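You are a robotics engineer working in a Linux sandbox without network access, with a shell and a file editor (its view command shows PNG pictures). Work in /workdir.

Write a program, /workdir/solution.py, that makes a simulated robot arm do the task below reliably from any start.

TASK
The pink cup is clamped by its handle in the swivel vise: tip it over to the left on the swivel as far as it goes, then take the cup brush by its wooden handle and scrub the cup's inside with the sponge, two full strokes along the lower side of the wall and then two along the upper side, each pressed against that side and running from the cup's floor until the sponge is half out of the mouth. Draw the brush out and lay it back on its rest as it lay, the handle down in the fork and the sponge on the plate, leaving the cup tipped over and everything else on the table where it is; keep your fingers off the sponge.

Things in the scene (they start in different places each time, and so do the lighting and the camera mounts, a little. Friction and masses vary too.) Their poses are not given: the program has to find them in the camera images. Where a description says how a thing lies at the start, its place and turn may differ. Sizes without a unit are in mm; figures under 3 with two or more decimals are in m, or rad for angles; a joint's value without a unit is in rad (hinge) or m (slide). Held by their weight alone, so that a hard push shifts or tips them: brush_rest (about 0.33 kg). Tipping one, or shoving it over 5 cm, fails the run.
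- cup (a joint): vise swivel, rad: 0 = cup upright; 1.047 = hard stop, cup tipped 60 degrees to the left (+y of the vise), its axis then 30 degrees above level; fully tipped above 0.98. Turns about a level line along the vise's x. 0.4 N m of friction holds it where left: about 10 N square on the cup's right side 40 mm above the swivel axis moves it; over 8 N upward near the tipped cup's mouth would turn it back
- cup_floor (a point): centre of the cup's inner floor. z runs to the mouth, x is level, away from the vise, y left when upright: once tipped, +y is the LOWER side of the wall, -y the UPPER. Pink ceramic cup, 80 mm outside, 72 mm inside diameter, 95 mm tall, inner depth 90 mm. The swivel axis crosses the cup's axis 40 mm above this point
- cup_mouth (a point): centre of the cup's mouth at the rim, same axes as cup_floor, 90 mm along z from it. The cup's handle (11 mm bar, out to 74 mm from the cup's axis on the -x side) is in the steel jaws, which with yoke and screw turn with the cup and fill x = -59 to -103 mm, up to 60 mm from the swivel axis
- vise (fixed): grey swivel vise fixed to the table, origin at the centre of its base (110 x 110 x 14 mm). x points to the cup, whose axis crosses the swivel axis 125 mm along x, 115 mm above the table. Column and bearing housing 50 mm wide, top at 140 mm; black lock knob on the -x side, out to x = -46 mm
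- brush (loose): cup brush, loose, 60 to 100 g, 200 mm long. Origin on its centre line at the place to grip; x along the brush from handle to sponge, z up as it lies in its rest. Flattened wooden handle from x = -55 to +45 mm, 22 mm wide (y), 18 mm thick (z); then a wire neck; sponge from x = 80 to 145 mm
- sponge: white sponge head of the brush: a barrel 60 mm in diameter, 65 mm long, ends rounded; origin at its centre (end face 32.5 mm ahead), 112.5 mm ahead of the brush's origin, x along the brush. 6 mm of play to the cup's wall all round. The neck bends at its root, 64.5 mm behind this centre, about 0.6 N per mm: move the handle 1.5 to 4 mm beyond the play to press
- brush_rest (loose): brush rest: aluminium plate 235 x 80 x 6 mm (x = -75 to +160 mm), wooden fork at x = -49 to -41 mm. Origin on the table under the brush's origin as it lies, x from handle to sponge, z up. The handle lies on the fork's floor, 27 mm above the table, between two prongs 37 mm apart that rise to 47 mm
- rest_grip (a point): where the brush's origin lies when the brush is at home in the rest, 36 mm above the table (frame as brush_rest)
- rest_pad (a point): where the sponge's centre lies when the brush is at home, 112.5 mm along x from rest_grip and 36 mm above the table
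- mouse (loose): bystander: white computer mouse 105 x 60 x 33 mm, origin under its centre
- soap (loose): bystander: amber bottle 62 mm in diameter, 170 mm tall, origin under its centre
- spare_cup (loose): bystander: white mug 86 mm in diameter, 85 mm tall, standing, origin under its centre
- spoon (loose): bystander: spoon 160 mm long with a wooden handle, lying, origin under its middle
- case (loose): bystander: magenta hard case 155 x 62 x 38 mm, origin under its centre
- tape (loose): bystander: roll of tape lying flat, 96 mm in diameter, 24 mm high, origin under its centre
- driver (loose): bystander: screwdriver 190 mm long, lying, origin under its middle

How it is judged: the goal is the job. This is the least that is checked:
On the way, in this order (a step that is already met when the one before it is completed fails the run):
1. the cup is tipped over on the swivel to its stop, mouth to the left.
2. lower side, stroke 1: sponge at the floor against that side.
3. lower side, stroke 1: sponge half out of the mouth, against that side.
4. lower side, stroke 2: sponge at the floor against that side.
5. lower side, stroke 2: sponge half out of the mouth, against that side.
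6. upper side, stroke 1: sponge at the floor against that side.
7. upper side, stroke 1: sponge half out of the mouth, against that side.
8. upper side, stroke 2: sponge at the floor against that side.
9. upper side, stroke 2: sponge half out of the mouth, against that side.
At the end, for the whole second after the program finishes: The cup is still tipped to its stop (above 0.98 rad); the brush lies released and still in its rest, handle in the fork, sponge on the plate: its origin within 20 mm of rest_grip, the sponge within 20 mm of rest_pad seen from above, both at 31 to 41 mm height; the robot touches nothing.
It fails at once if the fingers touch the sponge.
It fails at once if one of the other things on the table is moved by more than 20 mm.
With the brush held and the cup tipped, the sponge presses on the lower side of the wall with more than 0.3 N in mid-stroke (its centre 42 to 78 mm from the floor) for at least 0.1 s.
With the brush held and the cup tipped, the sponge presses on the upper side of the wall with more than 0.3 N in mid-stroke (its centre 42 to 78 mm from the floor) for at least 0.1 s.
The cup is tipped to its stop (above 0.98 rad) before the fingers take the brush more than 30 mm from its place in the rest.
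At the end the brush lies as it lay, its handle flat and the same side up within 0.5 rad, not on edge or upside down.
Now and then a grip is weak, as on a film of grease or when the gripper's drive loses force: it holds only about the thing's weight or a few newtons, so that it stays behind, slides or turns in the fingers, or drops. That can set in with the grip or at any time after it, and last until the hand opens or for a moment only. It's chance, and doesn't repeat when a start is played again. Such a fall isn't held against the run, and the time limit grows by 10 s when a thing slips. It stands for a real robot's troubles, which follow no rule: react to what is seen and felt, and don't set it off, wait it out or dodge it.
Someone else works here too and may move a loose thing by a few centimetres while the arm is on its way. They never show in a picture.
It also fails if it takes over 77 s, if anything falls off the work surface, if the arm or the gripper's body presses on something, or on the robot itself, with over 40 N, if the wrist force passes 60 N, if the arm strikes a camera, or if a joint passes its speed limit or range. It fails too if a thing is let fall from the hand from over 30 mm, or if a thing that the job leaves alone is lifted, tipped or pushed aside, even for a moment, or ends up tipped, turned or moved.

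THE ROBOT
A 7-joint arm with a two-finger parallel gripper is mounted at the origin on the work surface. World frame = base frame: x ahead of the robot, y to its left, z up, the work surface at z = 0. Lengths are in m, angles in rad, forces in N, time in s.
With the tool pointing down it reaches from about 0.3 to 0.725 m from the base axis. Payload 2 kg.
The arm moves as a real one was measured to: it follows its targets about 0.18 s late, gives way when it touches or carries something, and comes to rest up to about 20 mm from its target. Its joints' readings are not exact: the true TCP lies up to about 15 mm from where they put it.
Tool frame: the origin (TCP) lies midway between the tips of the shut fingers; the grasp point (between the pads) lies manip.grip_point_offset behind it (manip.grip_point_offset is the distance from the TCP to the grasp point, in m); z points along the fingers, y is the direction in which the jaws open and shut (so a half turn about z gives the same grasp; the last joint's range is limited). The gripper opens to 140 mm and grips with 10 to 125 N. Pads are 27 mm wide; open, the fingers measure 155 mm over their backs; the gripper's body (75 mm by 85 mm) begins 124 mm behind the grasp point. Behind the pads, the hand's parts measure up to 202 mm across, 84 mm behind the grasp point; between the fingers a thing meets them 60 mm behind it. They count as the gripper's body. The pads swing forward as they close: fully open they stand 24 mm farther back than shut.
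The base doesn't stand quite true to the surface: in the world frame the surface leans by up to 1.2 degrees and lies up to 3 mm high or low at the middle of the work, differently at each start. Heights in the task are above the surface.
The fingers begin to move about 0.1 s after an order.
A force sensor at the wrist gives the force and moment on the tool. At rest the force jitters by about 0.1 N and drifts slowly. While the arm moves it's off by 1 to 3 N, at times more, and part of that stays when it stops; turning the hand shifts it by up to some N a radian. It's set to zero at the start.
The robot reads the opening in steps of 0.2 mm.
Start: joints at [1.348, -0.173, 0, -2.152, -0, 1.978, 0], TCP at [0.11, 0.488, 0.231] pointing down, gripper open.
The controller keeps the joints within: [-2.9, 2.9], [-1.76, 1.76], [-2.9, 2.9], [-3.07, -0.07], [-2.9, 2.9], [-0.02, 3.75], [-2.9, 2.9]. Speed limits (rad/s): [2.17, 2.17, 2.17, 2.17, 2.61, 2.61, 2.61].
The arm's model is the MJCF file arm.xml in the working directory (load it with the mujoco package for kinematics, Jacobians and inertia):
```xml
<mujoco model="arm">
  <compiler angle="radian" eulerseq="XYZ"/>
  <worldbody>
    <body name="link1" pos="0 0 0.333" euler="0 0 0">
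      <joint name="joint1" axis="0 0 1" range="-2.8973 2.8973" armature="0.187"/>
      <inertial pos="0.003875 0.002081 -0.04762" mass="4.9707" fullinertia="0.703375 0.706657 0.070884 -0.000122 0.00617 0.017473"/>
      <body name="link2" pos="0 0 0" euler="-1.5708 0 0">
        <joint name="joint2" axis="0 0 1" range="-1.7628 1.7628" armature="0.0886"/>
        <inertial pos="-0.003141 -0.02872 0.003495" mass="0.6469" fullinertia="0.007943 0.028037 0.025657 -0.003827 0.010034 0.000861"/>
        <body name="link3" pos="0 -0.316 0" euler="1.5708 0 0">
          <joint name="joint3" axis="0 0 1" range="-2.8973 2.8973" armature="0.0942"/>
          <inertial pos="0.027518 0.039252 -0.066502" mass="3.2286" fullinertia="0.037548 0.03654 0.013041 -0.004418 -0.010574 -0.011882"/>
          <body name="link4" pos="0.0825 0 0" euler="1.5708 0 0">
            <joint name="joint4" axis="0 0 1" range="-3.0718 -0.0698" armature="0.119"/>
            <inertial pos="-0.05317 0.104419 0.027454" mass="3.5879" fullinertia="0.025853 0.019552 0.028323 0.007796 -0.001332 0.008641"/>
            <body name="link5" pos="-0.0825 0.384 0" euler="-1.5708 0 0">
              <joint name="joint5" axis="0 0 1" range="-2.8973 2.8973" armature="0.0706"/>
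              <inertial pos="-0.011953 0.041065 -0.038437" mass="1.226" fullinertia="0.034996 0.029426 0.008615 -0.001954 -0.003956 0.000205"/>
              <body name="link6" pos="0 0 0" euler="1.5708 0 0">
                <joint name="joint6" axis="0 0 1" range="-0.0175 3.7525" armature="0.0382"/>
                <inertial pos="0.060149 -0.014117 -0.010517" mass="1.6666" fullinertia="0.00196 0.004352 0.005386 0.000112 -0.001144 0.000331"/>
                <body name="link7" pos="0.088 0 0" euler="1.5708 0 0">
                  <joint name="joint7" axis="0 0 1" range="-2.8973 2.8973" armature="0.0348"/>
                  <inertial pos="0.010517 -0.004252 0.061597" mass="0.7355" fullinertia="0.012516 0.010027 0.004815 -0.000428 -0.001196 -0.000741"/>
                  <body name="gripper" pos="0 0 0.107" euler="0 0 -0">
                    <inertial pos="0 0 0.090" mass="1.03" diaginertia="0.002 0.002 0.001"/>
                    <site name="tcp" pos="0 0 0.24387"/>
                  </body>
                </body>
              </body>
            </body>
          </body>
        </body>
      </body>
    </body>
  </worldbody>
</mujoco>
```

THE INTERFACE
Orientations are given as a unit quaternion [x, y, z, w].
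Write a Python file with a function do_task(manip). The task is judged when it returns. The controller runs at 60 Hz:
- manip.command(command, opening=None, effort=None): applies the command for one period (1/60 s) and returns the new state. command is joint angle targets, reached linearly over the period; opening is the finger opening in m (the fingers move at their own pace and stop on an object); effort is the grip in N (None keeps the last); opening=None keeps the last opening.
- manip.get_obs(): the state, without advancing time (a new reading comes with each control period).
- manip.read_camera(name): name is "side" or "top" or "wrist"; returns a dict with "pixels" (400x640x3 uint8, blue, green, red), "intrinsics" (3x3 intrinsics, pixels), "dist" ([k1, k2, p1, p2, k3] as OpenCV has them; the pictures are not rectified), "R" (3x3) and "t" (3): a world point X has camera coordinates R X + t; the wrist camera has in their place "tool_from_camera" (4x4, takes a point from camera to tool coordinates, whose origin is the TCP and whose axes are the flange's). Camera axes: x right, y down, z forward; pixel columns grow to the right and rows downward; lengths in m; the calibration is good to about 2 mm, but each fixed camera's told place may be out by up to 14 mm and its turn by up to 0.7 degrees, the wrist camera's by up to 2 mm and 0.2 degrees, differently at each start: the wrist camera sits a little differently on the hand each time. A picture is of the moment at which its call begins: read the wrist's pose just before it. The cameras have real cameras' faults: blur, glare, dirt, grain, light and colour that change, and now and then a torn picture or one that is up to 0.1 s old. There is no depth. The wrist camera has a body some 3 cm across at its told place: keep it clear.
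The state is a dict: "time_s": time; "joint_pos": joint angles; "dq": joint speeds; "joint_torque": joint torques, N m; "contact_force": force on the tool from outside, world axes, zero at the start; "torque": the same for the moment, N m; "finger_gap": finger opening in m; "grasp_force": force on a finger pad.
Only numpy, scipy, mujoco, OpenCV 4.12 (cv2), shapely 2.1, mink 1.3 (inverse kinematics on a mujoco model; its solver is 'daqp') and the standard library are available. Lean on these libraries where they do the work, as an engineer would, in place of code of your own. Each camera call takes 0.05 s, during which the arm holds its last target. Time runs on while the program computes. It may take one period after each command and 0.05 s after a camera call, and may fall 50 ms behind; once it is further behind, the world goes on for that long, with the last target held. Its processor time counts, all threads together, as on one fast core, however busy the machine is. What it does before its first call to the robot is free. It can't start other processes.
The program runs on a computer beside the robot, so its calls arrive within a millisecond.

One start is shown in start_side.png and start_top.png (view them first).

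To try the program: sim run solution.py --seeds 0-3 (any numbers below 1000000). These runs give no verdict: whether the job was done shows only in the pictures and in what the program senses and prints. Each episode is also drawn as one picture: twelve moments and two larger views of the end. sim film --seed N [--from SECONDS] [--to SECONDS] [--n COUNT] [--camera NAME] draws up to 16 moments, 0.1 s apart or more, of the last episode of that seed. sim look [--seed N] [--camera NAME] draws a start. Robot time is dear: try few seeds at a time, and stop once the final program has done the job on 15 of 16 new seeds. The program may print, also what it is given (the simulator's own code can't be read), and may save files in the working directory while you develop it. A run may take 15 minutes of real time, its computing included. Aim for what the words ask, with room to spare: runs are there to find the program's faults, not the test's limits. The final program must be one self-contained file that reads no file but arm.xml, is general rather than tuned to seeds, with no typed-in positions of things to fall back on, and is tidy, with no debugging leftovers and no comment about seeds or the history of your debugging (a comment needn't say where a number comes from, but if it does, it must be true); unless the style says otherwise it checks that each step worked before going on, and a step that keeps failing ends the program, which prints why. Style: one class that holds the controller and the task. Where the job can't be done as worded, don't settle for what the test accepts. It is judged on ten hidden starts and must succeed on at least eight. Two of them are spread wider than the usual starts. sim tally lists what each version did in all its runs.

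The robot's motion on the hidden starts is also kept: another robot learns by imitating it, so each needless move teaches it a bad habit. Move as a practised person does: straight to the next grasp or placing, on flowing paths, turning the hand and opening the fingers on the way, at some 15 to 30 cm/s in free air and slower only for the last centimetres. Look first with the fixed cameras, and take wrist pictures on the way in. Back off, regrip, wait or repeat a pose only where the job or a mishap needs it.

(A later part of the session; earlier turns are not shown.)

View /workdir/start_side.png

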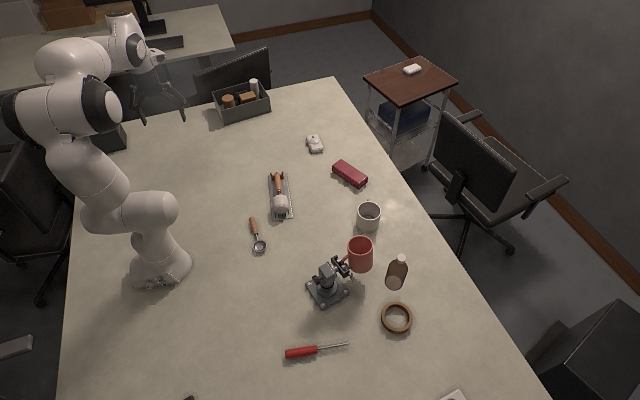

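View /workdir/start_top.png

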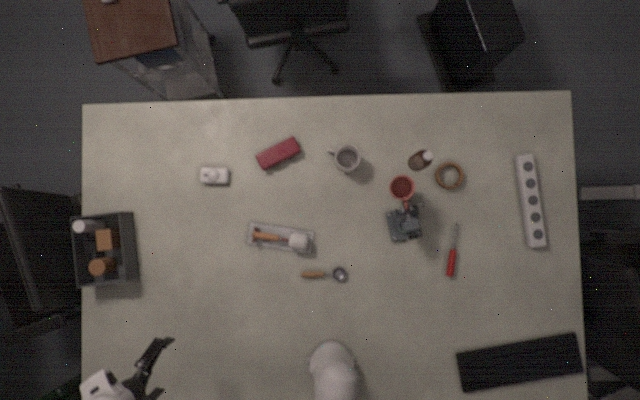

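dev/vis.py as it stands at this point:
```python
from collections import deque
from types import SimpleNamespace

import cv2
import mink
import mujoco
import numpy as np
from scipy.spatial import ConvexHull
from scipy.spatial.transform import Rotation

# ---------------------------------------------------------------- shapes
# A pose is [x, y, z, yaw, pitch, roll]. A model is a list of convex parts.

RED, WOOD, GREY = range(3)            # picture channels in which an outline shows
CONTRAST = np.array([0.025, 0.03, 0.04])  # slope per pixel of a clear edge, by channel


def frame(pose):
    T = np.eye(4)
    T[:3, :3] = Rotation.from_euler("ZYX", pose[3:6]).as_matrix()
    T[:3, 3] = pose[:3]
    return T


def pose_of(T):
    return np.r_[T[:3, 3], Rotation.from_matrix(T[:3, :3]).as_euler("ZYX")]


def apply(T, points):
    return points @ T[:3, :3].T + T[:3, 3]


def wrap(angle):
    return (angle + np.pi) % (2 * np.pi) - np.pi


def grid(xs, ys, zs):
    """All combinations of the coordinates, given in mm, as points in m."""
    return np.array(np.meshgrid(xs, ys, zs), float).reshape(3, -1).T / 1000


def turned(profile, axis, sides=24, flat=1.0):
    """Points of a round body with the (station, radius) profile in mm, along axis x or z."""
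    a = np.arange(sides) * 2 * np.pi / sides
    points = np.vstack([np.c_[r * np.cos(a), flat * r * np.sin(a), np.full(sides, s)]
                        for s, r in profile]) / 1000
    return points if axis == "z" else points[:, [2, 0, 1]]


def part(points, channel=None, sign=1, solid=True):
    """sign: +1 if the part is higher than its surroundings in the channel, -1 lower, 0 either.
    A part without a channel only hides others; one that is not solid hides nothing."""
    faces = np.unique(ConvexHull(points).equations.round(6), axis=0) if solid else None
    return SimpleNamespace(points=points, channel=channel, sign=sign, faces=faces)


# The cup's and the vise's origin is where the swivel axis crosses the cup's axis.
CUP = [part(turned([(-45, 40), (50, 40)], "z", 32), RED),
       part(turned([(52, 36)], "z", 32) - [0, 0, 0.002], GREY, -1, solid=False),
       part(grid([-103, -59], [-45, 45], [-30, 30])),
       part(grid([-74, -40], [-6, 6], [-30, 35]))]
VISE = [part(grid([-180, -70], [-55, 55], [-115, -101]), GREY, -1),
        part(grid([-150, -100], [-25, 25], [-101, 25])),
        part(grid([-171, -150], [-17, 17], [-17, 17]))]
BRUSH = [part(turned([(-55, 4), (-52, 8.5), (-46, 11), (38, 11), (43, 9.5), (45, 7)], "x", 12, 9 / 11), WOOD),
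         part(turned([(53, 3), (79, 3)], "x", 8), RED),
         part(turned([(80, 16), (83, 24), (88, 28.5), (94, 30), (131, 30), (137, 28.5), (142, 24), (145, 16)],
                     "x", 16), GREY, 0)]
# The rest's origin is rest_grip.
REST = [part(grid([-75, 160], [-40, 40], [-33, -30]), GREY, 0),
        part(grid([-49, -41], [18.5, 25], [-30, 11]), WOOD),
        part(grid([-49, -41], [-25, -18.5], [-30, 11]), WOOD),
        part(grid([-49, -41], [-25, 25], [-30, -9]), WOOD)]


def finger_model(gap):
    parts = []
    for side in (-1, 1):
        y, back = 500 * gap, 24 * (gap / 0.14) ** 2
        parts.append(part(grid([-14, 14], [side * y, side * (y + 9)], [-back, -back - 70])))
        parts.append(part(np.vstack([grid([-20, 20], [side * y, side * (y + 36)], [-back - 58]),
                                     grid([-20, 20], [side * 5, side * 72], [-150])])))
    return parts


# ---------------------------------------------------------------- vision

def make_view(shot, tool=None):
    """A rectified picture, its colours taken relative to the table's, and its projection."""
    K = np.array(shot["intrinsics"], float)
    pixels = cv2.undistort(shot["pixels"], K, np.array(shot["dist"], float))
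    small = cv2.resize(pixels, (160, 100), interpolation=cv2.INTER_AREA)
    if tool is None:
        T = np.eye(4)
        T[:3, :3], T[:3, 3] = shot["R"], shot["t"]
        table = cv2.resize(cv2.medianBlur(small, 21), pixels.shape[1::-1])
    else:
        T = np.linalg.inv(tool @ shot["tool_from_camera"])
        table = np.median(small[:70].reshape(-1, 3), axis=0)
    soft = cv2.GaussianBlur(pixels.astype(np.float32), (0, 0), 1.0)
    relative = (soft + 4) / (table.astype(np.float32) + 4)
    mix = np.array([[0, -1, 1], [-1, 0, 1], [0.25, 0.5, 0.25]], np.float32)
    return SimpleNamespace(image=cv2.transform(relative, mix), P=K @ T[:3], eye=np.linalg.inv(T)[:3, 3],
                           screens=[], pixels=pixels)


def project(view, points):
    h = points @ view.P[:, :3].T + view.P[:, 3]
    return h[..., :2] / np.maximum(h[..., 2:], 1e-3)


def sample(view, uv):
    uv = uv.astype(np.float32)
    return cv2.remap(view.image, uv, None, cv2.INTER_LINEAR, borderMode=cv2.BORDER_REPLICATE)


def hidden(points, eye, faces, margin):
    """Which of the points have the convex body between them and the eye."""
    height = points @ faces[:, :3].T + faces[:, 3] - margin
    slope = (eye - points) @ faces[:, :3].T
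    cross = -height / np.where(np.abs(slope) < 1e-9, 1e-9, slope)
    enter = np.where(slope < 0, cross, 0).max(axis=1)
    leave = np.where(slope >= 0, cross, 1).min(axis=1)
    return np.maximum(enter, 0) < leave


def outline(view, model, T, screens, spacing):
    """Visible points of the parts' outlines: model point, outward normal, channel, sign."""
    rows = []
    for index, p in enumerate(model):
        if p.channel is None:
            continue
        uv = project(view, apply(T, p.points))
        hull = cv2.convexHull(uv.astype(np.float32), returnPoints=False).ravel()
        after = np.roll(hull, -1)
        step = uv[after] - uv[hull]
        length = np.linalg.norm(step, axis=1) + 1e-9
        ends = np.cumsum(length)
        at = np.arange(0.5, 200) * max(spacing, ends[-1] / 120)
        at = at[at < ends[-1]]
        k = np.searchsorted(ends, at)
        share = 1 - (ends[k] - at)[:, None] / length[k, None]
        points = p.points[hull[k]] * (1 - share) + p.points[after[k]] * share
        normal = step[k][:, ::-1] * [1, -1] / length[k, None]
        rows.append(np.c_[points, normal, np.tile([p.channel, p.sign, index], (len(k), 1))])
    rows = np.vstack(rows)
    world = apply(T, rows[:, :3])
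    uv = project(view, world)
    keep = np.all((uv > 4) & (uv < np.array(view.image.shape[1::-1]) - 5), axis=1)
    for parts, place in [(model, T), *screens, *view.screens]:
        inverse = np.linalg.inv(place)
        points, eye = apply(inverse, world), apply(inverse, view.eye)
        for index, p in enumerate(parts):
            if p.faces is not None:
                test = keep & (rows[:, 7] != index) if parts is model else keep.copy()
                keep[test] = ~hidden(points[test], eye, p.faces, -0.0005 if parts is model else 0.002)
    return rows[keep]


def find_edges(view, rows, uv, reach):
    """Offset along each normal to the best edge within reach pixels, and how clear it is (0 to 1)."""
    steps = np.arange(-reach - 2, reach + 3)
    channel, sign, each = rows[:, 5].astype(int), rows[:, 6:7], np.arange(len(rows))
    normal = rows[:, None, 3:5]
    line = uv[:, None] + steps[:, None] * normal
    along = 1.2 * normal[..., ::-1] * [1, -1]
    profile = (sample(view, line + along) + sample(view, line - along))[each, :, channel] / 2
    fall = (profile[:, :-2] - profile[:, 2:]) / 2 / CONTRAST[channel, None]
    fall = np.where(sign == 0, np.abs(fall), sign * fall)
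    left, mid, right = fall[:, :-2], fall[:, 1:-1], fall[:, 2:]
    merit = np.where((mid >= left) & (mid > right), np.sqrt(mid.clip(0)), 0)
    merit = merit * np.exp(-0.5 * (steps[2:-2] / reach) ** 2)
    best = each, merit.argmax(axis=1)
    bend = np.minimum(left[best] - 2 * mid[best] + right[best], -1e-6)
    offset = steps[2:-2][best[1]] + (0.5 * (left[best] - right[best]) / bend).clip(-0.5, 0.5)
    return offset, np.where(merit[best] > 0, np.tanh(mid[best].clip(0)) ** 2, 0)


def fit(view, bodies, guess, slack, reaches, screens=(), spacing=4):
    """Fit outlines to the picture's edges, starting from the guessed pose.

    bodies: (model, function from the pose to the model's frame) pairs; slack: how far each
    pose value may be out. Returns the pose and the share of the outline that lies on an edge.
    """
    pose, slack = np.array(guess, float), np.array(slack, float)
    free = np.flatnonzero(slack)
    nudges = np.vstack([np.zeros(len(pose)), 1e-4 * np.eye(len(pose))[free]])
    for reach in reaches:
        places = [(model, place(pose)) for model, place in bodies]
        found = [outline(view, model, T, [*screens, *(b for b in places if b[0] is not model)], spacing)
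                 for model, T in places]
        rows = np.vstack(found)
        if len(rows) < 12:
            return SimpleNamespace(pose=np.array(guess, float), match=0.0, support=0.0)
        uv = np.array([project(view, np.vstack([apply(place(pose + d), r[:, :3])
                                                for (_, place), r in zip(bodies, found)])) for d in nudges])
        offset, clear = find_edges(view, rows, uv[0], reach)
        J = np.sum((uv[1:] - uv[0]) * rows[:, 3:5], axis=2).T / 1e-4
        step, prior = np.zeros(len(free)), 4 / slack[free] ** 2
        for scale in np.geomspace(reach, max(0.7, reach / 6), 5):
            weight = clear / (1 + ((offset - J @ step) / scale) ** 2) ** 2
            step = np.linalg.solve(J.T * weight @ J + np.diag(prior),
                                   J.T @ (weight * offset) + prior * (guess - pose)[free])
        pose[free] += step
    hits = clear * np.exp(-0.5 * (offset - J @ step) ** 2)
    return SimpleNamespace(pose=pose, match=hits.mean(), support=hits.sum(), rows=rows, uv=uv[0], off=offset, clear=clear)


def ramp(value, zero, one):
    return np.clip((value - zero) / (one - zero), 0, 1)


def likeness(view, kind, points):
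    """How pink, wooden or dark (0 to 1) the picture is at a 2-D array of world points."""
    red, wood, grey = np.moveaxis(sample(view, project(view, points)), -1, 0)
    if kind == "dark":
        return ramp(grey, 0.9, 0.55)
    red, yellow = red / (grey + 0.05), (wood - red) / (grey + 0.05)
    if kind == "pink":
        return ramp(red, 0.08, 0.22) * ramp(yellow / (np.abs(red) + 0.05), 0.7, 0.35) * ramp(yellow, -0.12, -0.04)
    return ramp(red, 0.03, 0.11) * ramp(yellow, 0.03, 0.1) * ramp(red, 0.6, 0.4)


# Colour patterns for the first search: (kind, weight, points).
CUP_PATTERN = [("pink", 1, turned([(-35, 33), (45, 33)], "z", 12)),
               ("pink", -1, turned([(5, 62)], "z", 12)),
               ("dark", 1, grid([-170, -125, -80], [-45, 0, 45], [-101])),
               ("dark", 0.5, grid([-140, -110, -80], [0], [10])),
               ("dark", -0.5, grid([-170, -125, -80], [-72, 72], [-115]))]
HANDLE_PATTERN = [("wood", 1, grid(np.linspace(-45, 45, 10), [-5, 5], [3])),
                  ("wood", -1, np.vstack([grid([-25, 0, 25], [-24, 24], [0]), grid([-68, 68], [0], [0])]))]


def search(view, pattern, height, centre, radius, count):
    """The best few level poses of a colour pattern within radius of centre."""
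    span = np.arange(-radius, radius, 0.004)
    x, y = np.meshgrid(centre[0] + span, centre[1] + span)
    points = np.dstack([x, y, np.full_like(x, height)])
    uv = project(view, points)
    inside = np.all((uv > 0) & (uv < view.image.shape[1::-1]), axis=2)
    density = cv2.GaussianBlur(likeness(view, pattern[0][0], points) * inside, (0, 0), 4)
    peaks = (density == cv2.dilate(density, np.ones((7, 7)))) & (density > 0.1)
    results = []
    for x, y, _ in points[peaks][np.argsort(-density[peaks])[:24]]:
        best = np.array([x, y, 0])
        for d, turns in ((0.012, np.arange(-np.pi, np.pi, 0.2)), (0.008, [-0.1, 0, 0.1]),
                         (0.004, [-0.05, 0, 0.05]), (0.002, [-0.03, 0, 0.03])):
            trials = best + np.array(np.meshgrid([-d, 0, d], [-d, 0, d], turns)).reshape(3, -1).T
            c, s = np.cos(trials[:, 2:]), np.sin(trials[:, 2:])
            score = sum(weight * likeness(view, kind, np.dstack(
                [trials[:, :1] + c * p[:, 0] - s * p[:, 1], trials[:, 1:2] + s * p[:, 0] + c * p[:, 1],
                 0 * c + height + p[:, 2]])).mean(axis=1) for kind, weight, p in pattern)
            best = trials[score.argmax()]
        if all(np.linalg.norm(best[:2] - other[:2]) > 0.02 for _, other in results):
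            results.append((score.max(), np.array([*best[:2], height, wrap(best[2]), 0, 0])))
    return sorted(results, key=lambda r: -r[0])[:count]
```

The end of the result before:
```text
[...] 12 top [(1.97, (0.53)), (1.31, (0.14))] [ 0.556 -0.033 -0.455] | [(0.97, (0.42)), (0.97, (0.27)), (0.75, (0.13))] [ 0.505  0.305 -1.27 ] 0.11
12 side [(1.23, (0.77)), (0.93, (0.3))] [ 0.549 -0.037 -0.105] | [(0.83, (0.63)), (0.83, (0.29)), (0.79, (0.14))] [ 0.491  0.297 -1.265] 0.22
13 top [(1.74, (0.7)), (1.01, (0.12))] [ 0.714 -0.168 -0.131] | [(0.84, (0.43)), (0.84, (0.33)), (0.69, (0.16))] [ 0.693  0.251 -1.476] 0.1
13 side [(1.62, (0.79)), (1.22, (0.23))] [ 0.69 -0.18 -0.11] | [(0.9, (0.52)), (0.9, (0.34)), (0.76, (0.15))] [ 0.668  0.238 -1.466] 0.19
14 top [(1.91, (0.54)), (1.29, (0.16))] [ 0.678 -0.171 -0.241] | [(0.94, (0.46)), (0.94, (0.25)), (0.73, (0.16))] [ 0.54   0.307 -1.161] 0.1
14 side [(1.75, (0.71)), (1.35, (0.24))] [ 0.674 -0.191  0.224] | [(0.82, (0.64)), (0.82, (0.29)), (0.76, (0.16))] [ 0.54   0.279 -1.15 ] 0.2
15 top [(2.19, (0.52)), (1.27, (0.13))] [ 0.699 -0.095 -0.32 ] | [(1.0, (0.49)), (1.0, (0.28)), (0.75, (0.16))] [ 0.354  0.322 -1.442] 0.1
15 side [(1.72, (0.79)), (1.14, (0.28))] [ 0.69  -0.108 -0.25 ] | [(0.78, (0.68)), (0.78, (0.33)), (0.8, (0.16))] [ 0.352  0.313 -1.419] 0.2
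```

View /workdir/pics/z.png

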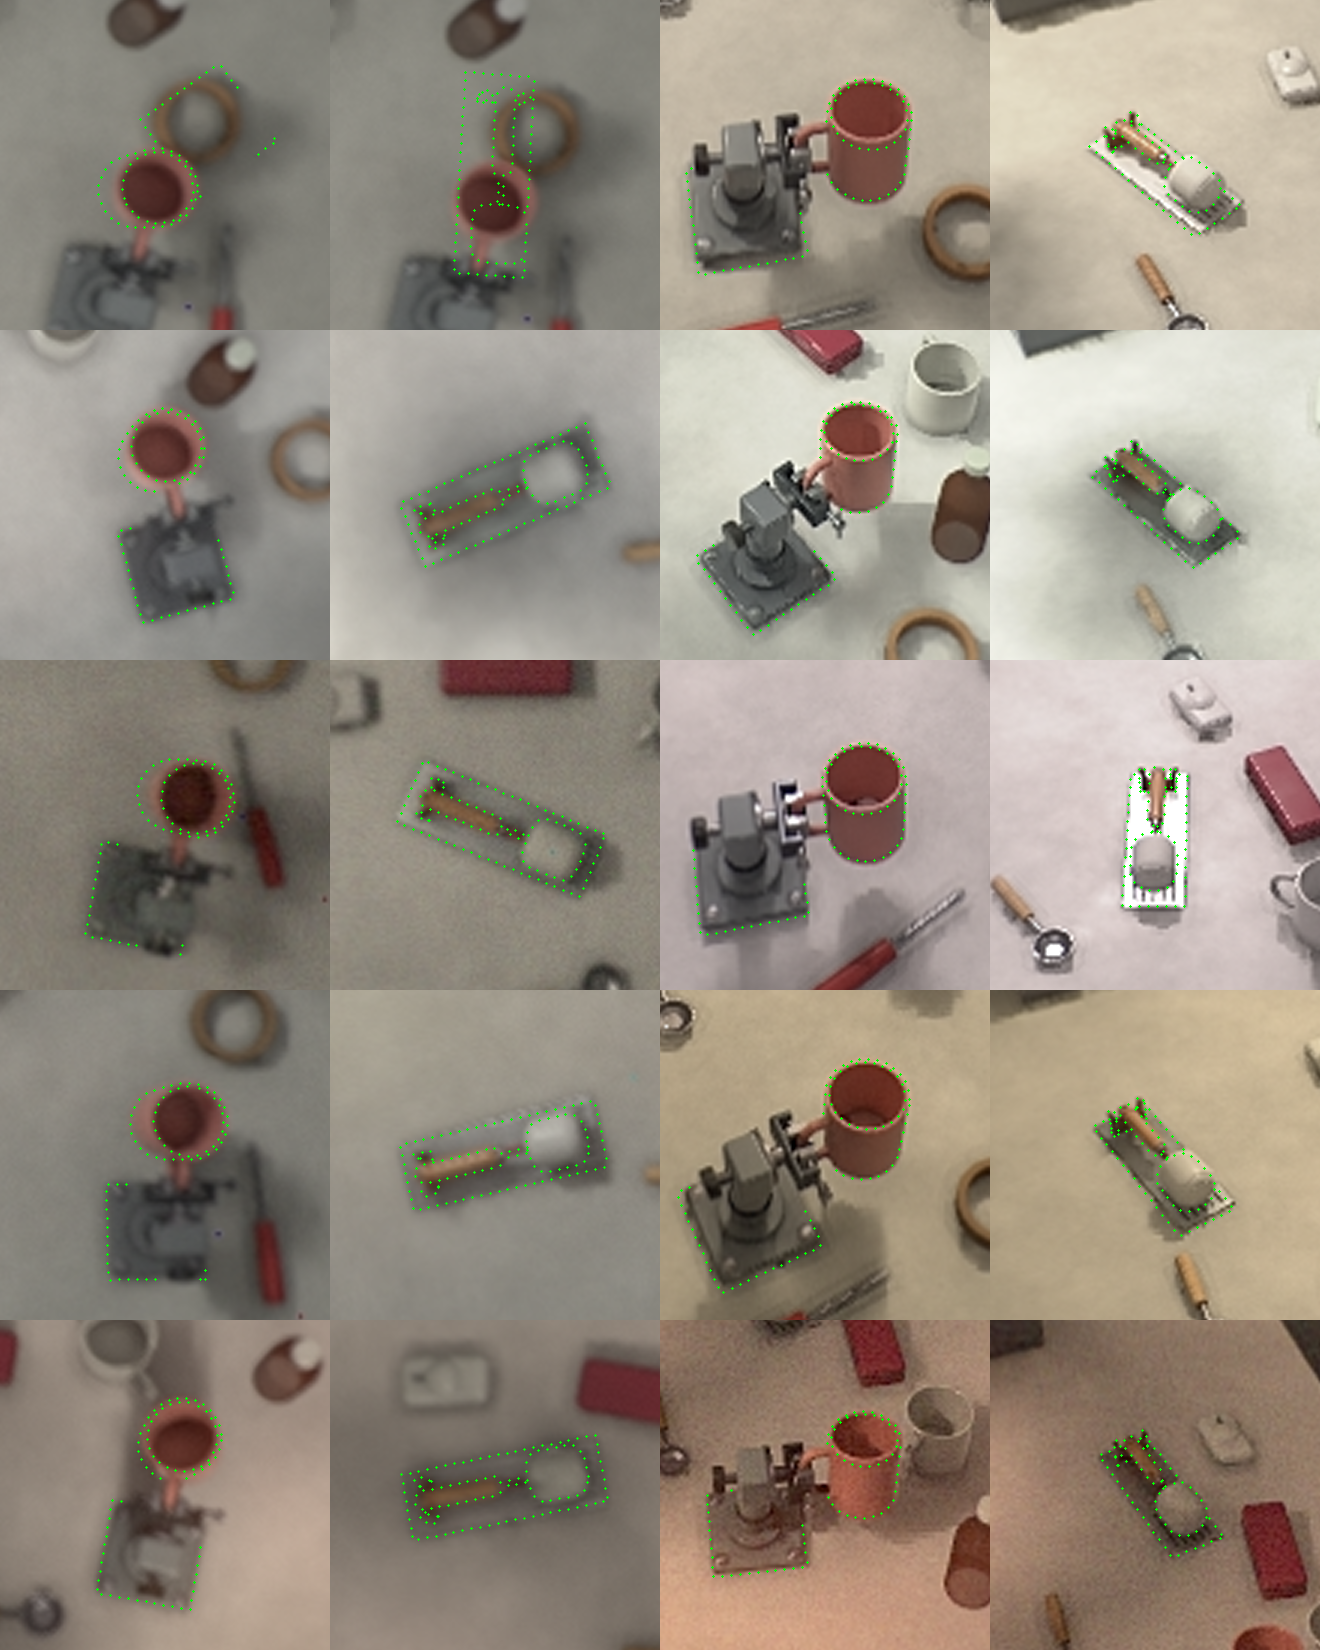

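```bash
cd /workdir; cat > dev/t2.py <<'E'
from vis import *
import pickle,time,glob
np.set_printoptions(precision=4,suppress=True,linewidth=170)
m=mujoco.MjModel.from_xml_path('arm.xml');D=mujoco.MjData(m)
def FK(q):
    D.qpos[:]=q;mujoco.mj_kinematics(m,D);T=np.eye(4);T[:3,:3]=D.site_xmat[0].reshape(3,3);T[:3,3]=D.site_xpos[0];return T
def draw(v,f,z=2,W=340,H=400):
    c=np.array([f.uv.mean(0)[0],200]).astype(int);im=cv2.warpAffine(v.pixels,np.array([[z,0,(W/2-c[0])*z+.5*(z-1)],[0,z,(H/2-c[1])*z+.5*(z-1)]],float),(W*z,H*z),flags=cv2.INTER_CUBIC)
    for u in f.uv: cv2.circle(im,tuple(np.round((u-c+[W/2,H/2])*z+.5*(z-1)).astype(int).tolist()),1,(0,255,0),-1)
    return im
if __name__=='__main__':
  ims=[]
  for fn in sorted(glob.glob('data/e1_*')):
    d=pickle.load(open(fn,'rb'));cup=np.array([*d['cup'][:2],.115,d['cup'][2],0,0]);b=np.array([*d['b'][:2],.036,d['b'][2],0,0])
    for i,(tag,o,sh) in enumerate(d['pics']):
        t=time.time();T=FK(o['joint_pos']);v=make_view(sh,T);v.screens=[(finger_model(o['finger_gap']),T)];t1=time.time()
        sp=np.linalg.norm(FK(o['joint_pos']+o['dq']*.01)[:3,3]-T[:3,3])*100
        if 2<=i<=7:
            f=fit(v,[(CUP,frame),(VISE,frame)],cup,[.02,.02,.015,.1,.02,.02],[24,12,5,3],spacing=6)
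            if f.match>.3:cup=f.pose
        elif i>=9:
            f=fit(v,[(BRUSH,frame),(REST,frame)],b,[.02,.02,.015,.1,.02,.02],[24,12,5,3],spacing=6)
            if f.match>.2:b=f.pose
        else: continue
        print(i,tag,round(sp,3),f.pose,round(f.match,2),round(t1-t,3),round(time.time()-t1,3))
        if i in(5,6,12):ims.append(draw(v,f))
  cv2.imwrite('pics/z.png',np.vstack([np.hstack(ims[i*3:i*3+3]) for i in range(2)]))
E
OMP_NUM_THREADS=1 python3 dev/t2.py
```

View /workdir/pics/z.png

```text
2 mv 0.309 [ 0.6468 -0.1783  0.1215  0.224   0.003   0.002 ] 0.19 0.008 0.009
3 mv 0.154 [ 0.6428 -0.1825  0.1272  0.0793  0.003   0.0056] 0.09 0.007 0.01
4 mv 0.03 [ 0.6442 -0.1786  0.1188  0.309   0.0162 -0.0013] 0.66 0.007 0.01
5 st 0.002 [ 0.6439 -0.1786  0.1187  0.3069  0.0205 -0.0018] 0.68 0.008 0.009
6 st 0.0 [ 0.6454 -0.1842  0.116   0.2618  0.019  -0.0016] 0.46 0.008 0.009
7 st 0.001 [ 0.6458 -0.1773  0.1208  0.277  -0.0065 -0.0091] 0.53 0.008 0.009
9 mv 0.298 [ 0.4185  0.3451  0.0373 -1.1989 -0.0014  0.0013] 0.34 0.007 0.013
10 mv 0.134 [ 0.423   0.3346  0.0385 -1.1897  0.0002 -0.0133] 0.53 0.008 0.014
11 st 0.001 [ 0.4233  0.3347  0.0387 -1.1898  0.0001 -0.0183] 0.65 0.008 0.013
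12 st 0.001 [ 0.4211  0.335   0.0394 -1.1861 -0.0008 -0.0138] 0.6 0.007 0.013
13 st 0.001 [ 0.4213  0.3352  0.0396 -1.1866 -0.0017 -0.0156] 0.63 0.007 0.018
2 mv 0.367 [ 0.5466 -0.3264  0.1203 -0.2296  0.002   0.0012] 0.14 0.007 0.008
3 mv 0.171 [ 0.5443 -0.3248  0.1125 -0.1344  0.0127 -0.0092] 0.32 0.007 0.009
4 mv 0.033 [ 0.5436 -0.3242  0.1114 -0.0925  0.0191 -0.0001] 0.47 0.007 0.01
5 st 0.001 [ 0.5433 -0.3239  0.1118 -0.0832  0.0222  0.008 ] 0.49 0.007 0.009
6 st 0.0 [ 0.5414 -0.338   0.108  -0.226   0.0213  0.0105] 0.37 0.007 0.008
7 st 0.001 [ 0.5444 -0.323   0.1201 -0.1427  0.0046  0.0106] 0.58 0.008 0.009
9 mv 0.342 [ 0.455   0.3204  0.0461 -1.0977 -0.0022  0.001 ] 0.29 0.008 0.013
10 mv 0.151 [ 0.4567  0.3169  0.0329 -1.1063 -0.0047  0.0191] 0.41 0.007 0.013
11 st 0.001 [ 0.4559  0.3176  0.0372 -1.1103 -0.0077  0.0327] 0.52 0.008 0.014
12 st 0.0 [ 0.4533  0.3176  0.0409 -1.1071 -0.0151  0.0422] 0.52 0.008 0.014
13 st 0.001 [ 0.4534  0.3176  0.0406 -1.1063 -0.0195  0.0466] 0.53 0.008 0.014
```

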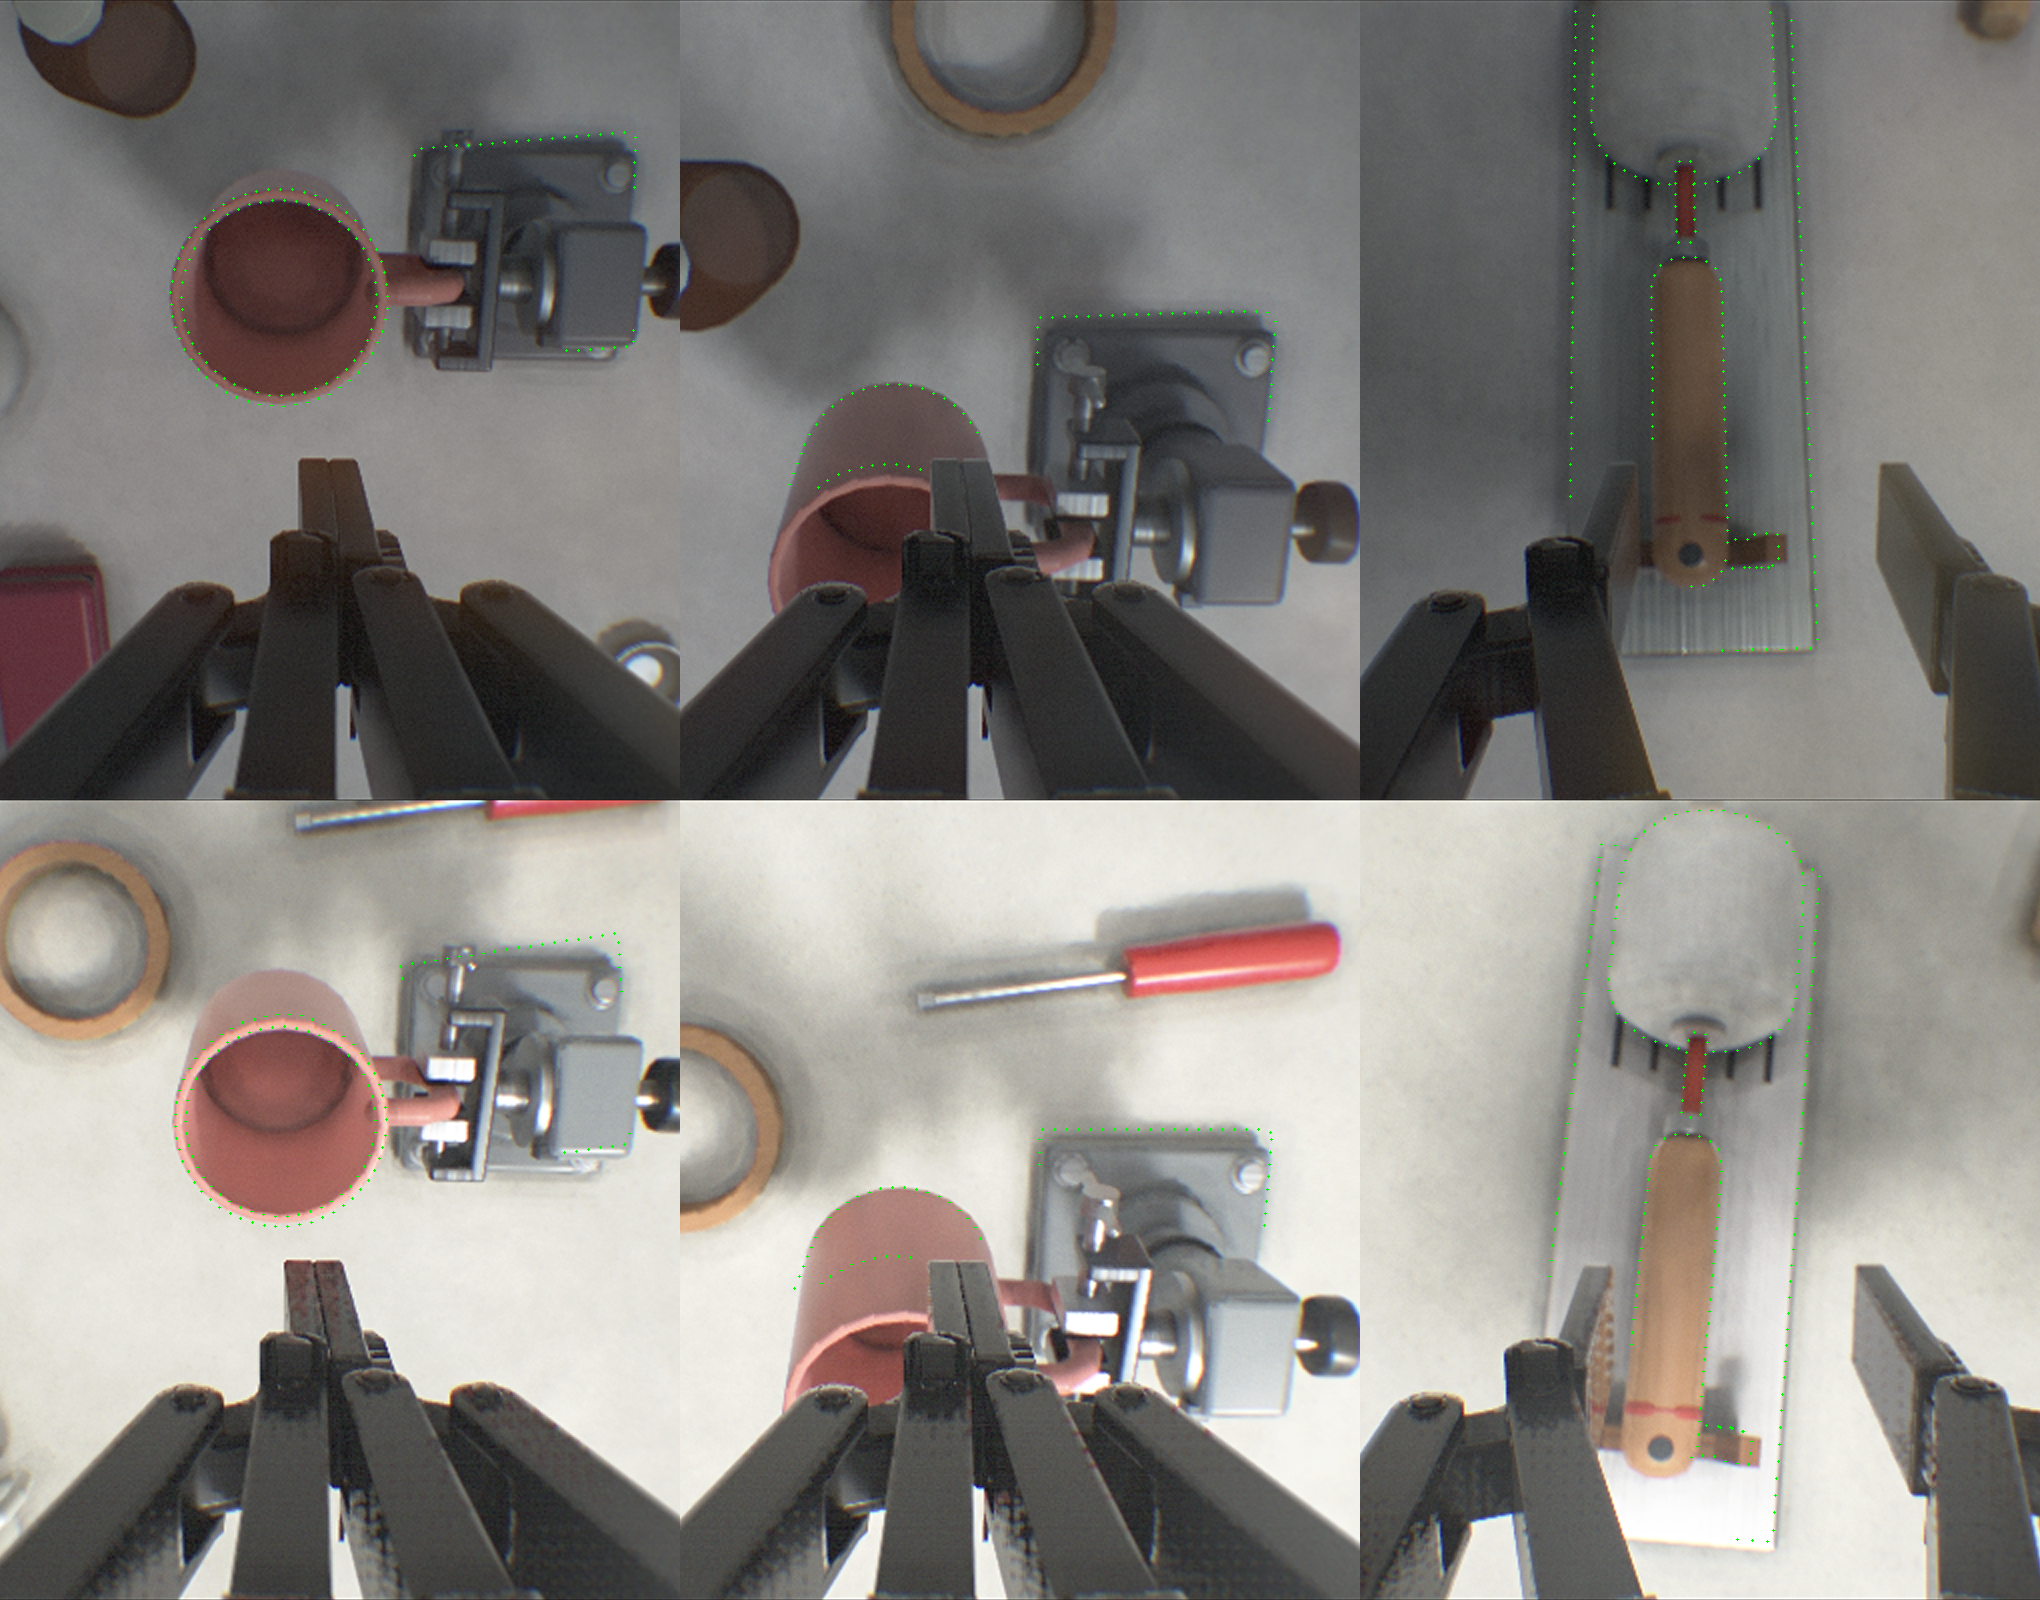

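```bash
cd /workdir; python3 - <<'E'
s=open('dev/vis.py').read()
s=s.replace('''def pose_of(T):''','''def cup_frame(pose):
    """The cup's frame from the vise's pose followed by the swivel angle."""
    return frame(pose) @ frame([0, 0, 0, 0, 0, -pose[6]])


def pose_of(T):''')
s=s.replace('''part(grid([-103, -59], [-45, 45], [-30, 30])),
       part(grid([-74, -40], [-6, 6], [-30, 35]))]''','''part(grid([-90, -59], [-55, 35], [-22, 22])),
       part(grid([-74, -41], [-6, 6], [-30, 35]))]''')
s=s.replace('''part(grid([-171, -150], [-17, 17], [-17, 17]))]''','''part(turned([(-171, 15), (-159, 15)], "x", 12), GREY, -1)]''')
open('dev/vis.py','w').write(s)
s=open('dev/t2.py').read()
s=s.replace("d['cup'][2],0,0])","d['cup'][2],0,0,.15])").replace("(CUP,frame),(VISE,frame)],cup,[.02,.02,.015,.1,.02,.02]","(CUP,cup_frame),(VISE,frame)],cup,[.02,.02,.015,.1,.02,.02,.2]").replace("in(5,6,12)","in(5,6,7)")
open('dev/t2.py','w').write(s)
E
OMP_NUM_THREADS=1 python3 dev/t2.py | grep -v '^1[0-9]'
```

View /workdir/pics/z.png

```text
2 mv 0.309 [ 0.6464 -0.1791  0.118   0.2188  0.0025  0.0016  0.0751] 0.17 0.007 0.011
3 mv 0.154 [ 0.6477 -0.1818  0.1048  0.2029 -0.0032  0.0029  0.0254] 0.1 0.007 0.01
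4 mv 0.03 [ 0.6451 -0.1803  0.1197  0.2357  0.0042 -0.0137  0.0275] 0.66 0.007 0.01
5 st 0.002 [ 0.6458 -0.183   0.1209  0.2171 -0.0011 -0.0207  0.0764] 0.69 0.007 0.01
6 st 0.0 [ 0.6441 -0.1819  0.1194  0.2216 -0.0005 -0.0307  0.0604] 0.48 0.007 0.01
7 st 0.001 [ 0.6465 -0.1819  0.1225  0.2113 -0.0037 -0.0191  0.0975] 0.59 0.008 0.011
9 mv 0.298 [ 0.4185  0.3451  0.0373 -1.1989 -0.0014  0.0013] 0.34 0.007 0.013
2 mv 0.367 [ 0.5436 -0.3299  0.1224 -0.2545  0.0029  0.0022  0.1349] 0.14 0.007 0.01
3 mv 0.171 [ 0.5443 -0.3258  0.1125 -0.1741 -0.0018 -0.0011  0.0497] 0.3 0.007 0.01
4 mv 0.033 [ 0.5424 -0.3348  0.1199 -0.2504 -0.0162  0.0005  0.2119] 0.59 0.007 0.011
5 st 0.001 [ 0.5427 -0.3348  0.1203 -0.2164 -0.0162 -0.0071  0.2012] 0.64 0.007 0.01
6 st 0.0 [ 0.5407 -0.3343  0.1192 -0.2534 -0.0198 -0.0142  0.1477] 0.47 0.007 0.01
7 st 0.001 [ 0.5432 -0.333   0.1224 -0.2438 -0.023  -0.0472  0.1649] 0.66 0.008 0.011
9 mv 0.342 [ 0.455   0.3204  0.0461 -1.0977 -0.0022  0.001 ] 0.29 0.007 0.012
```

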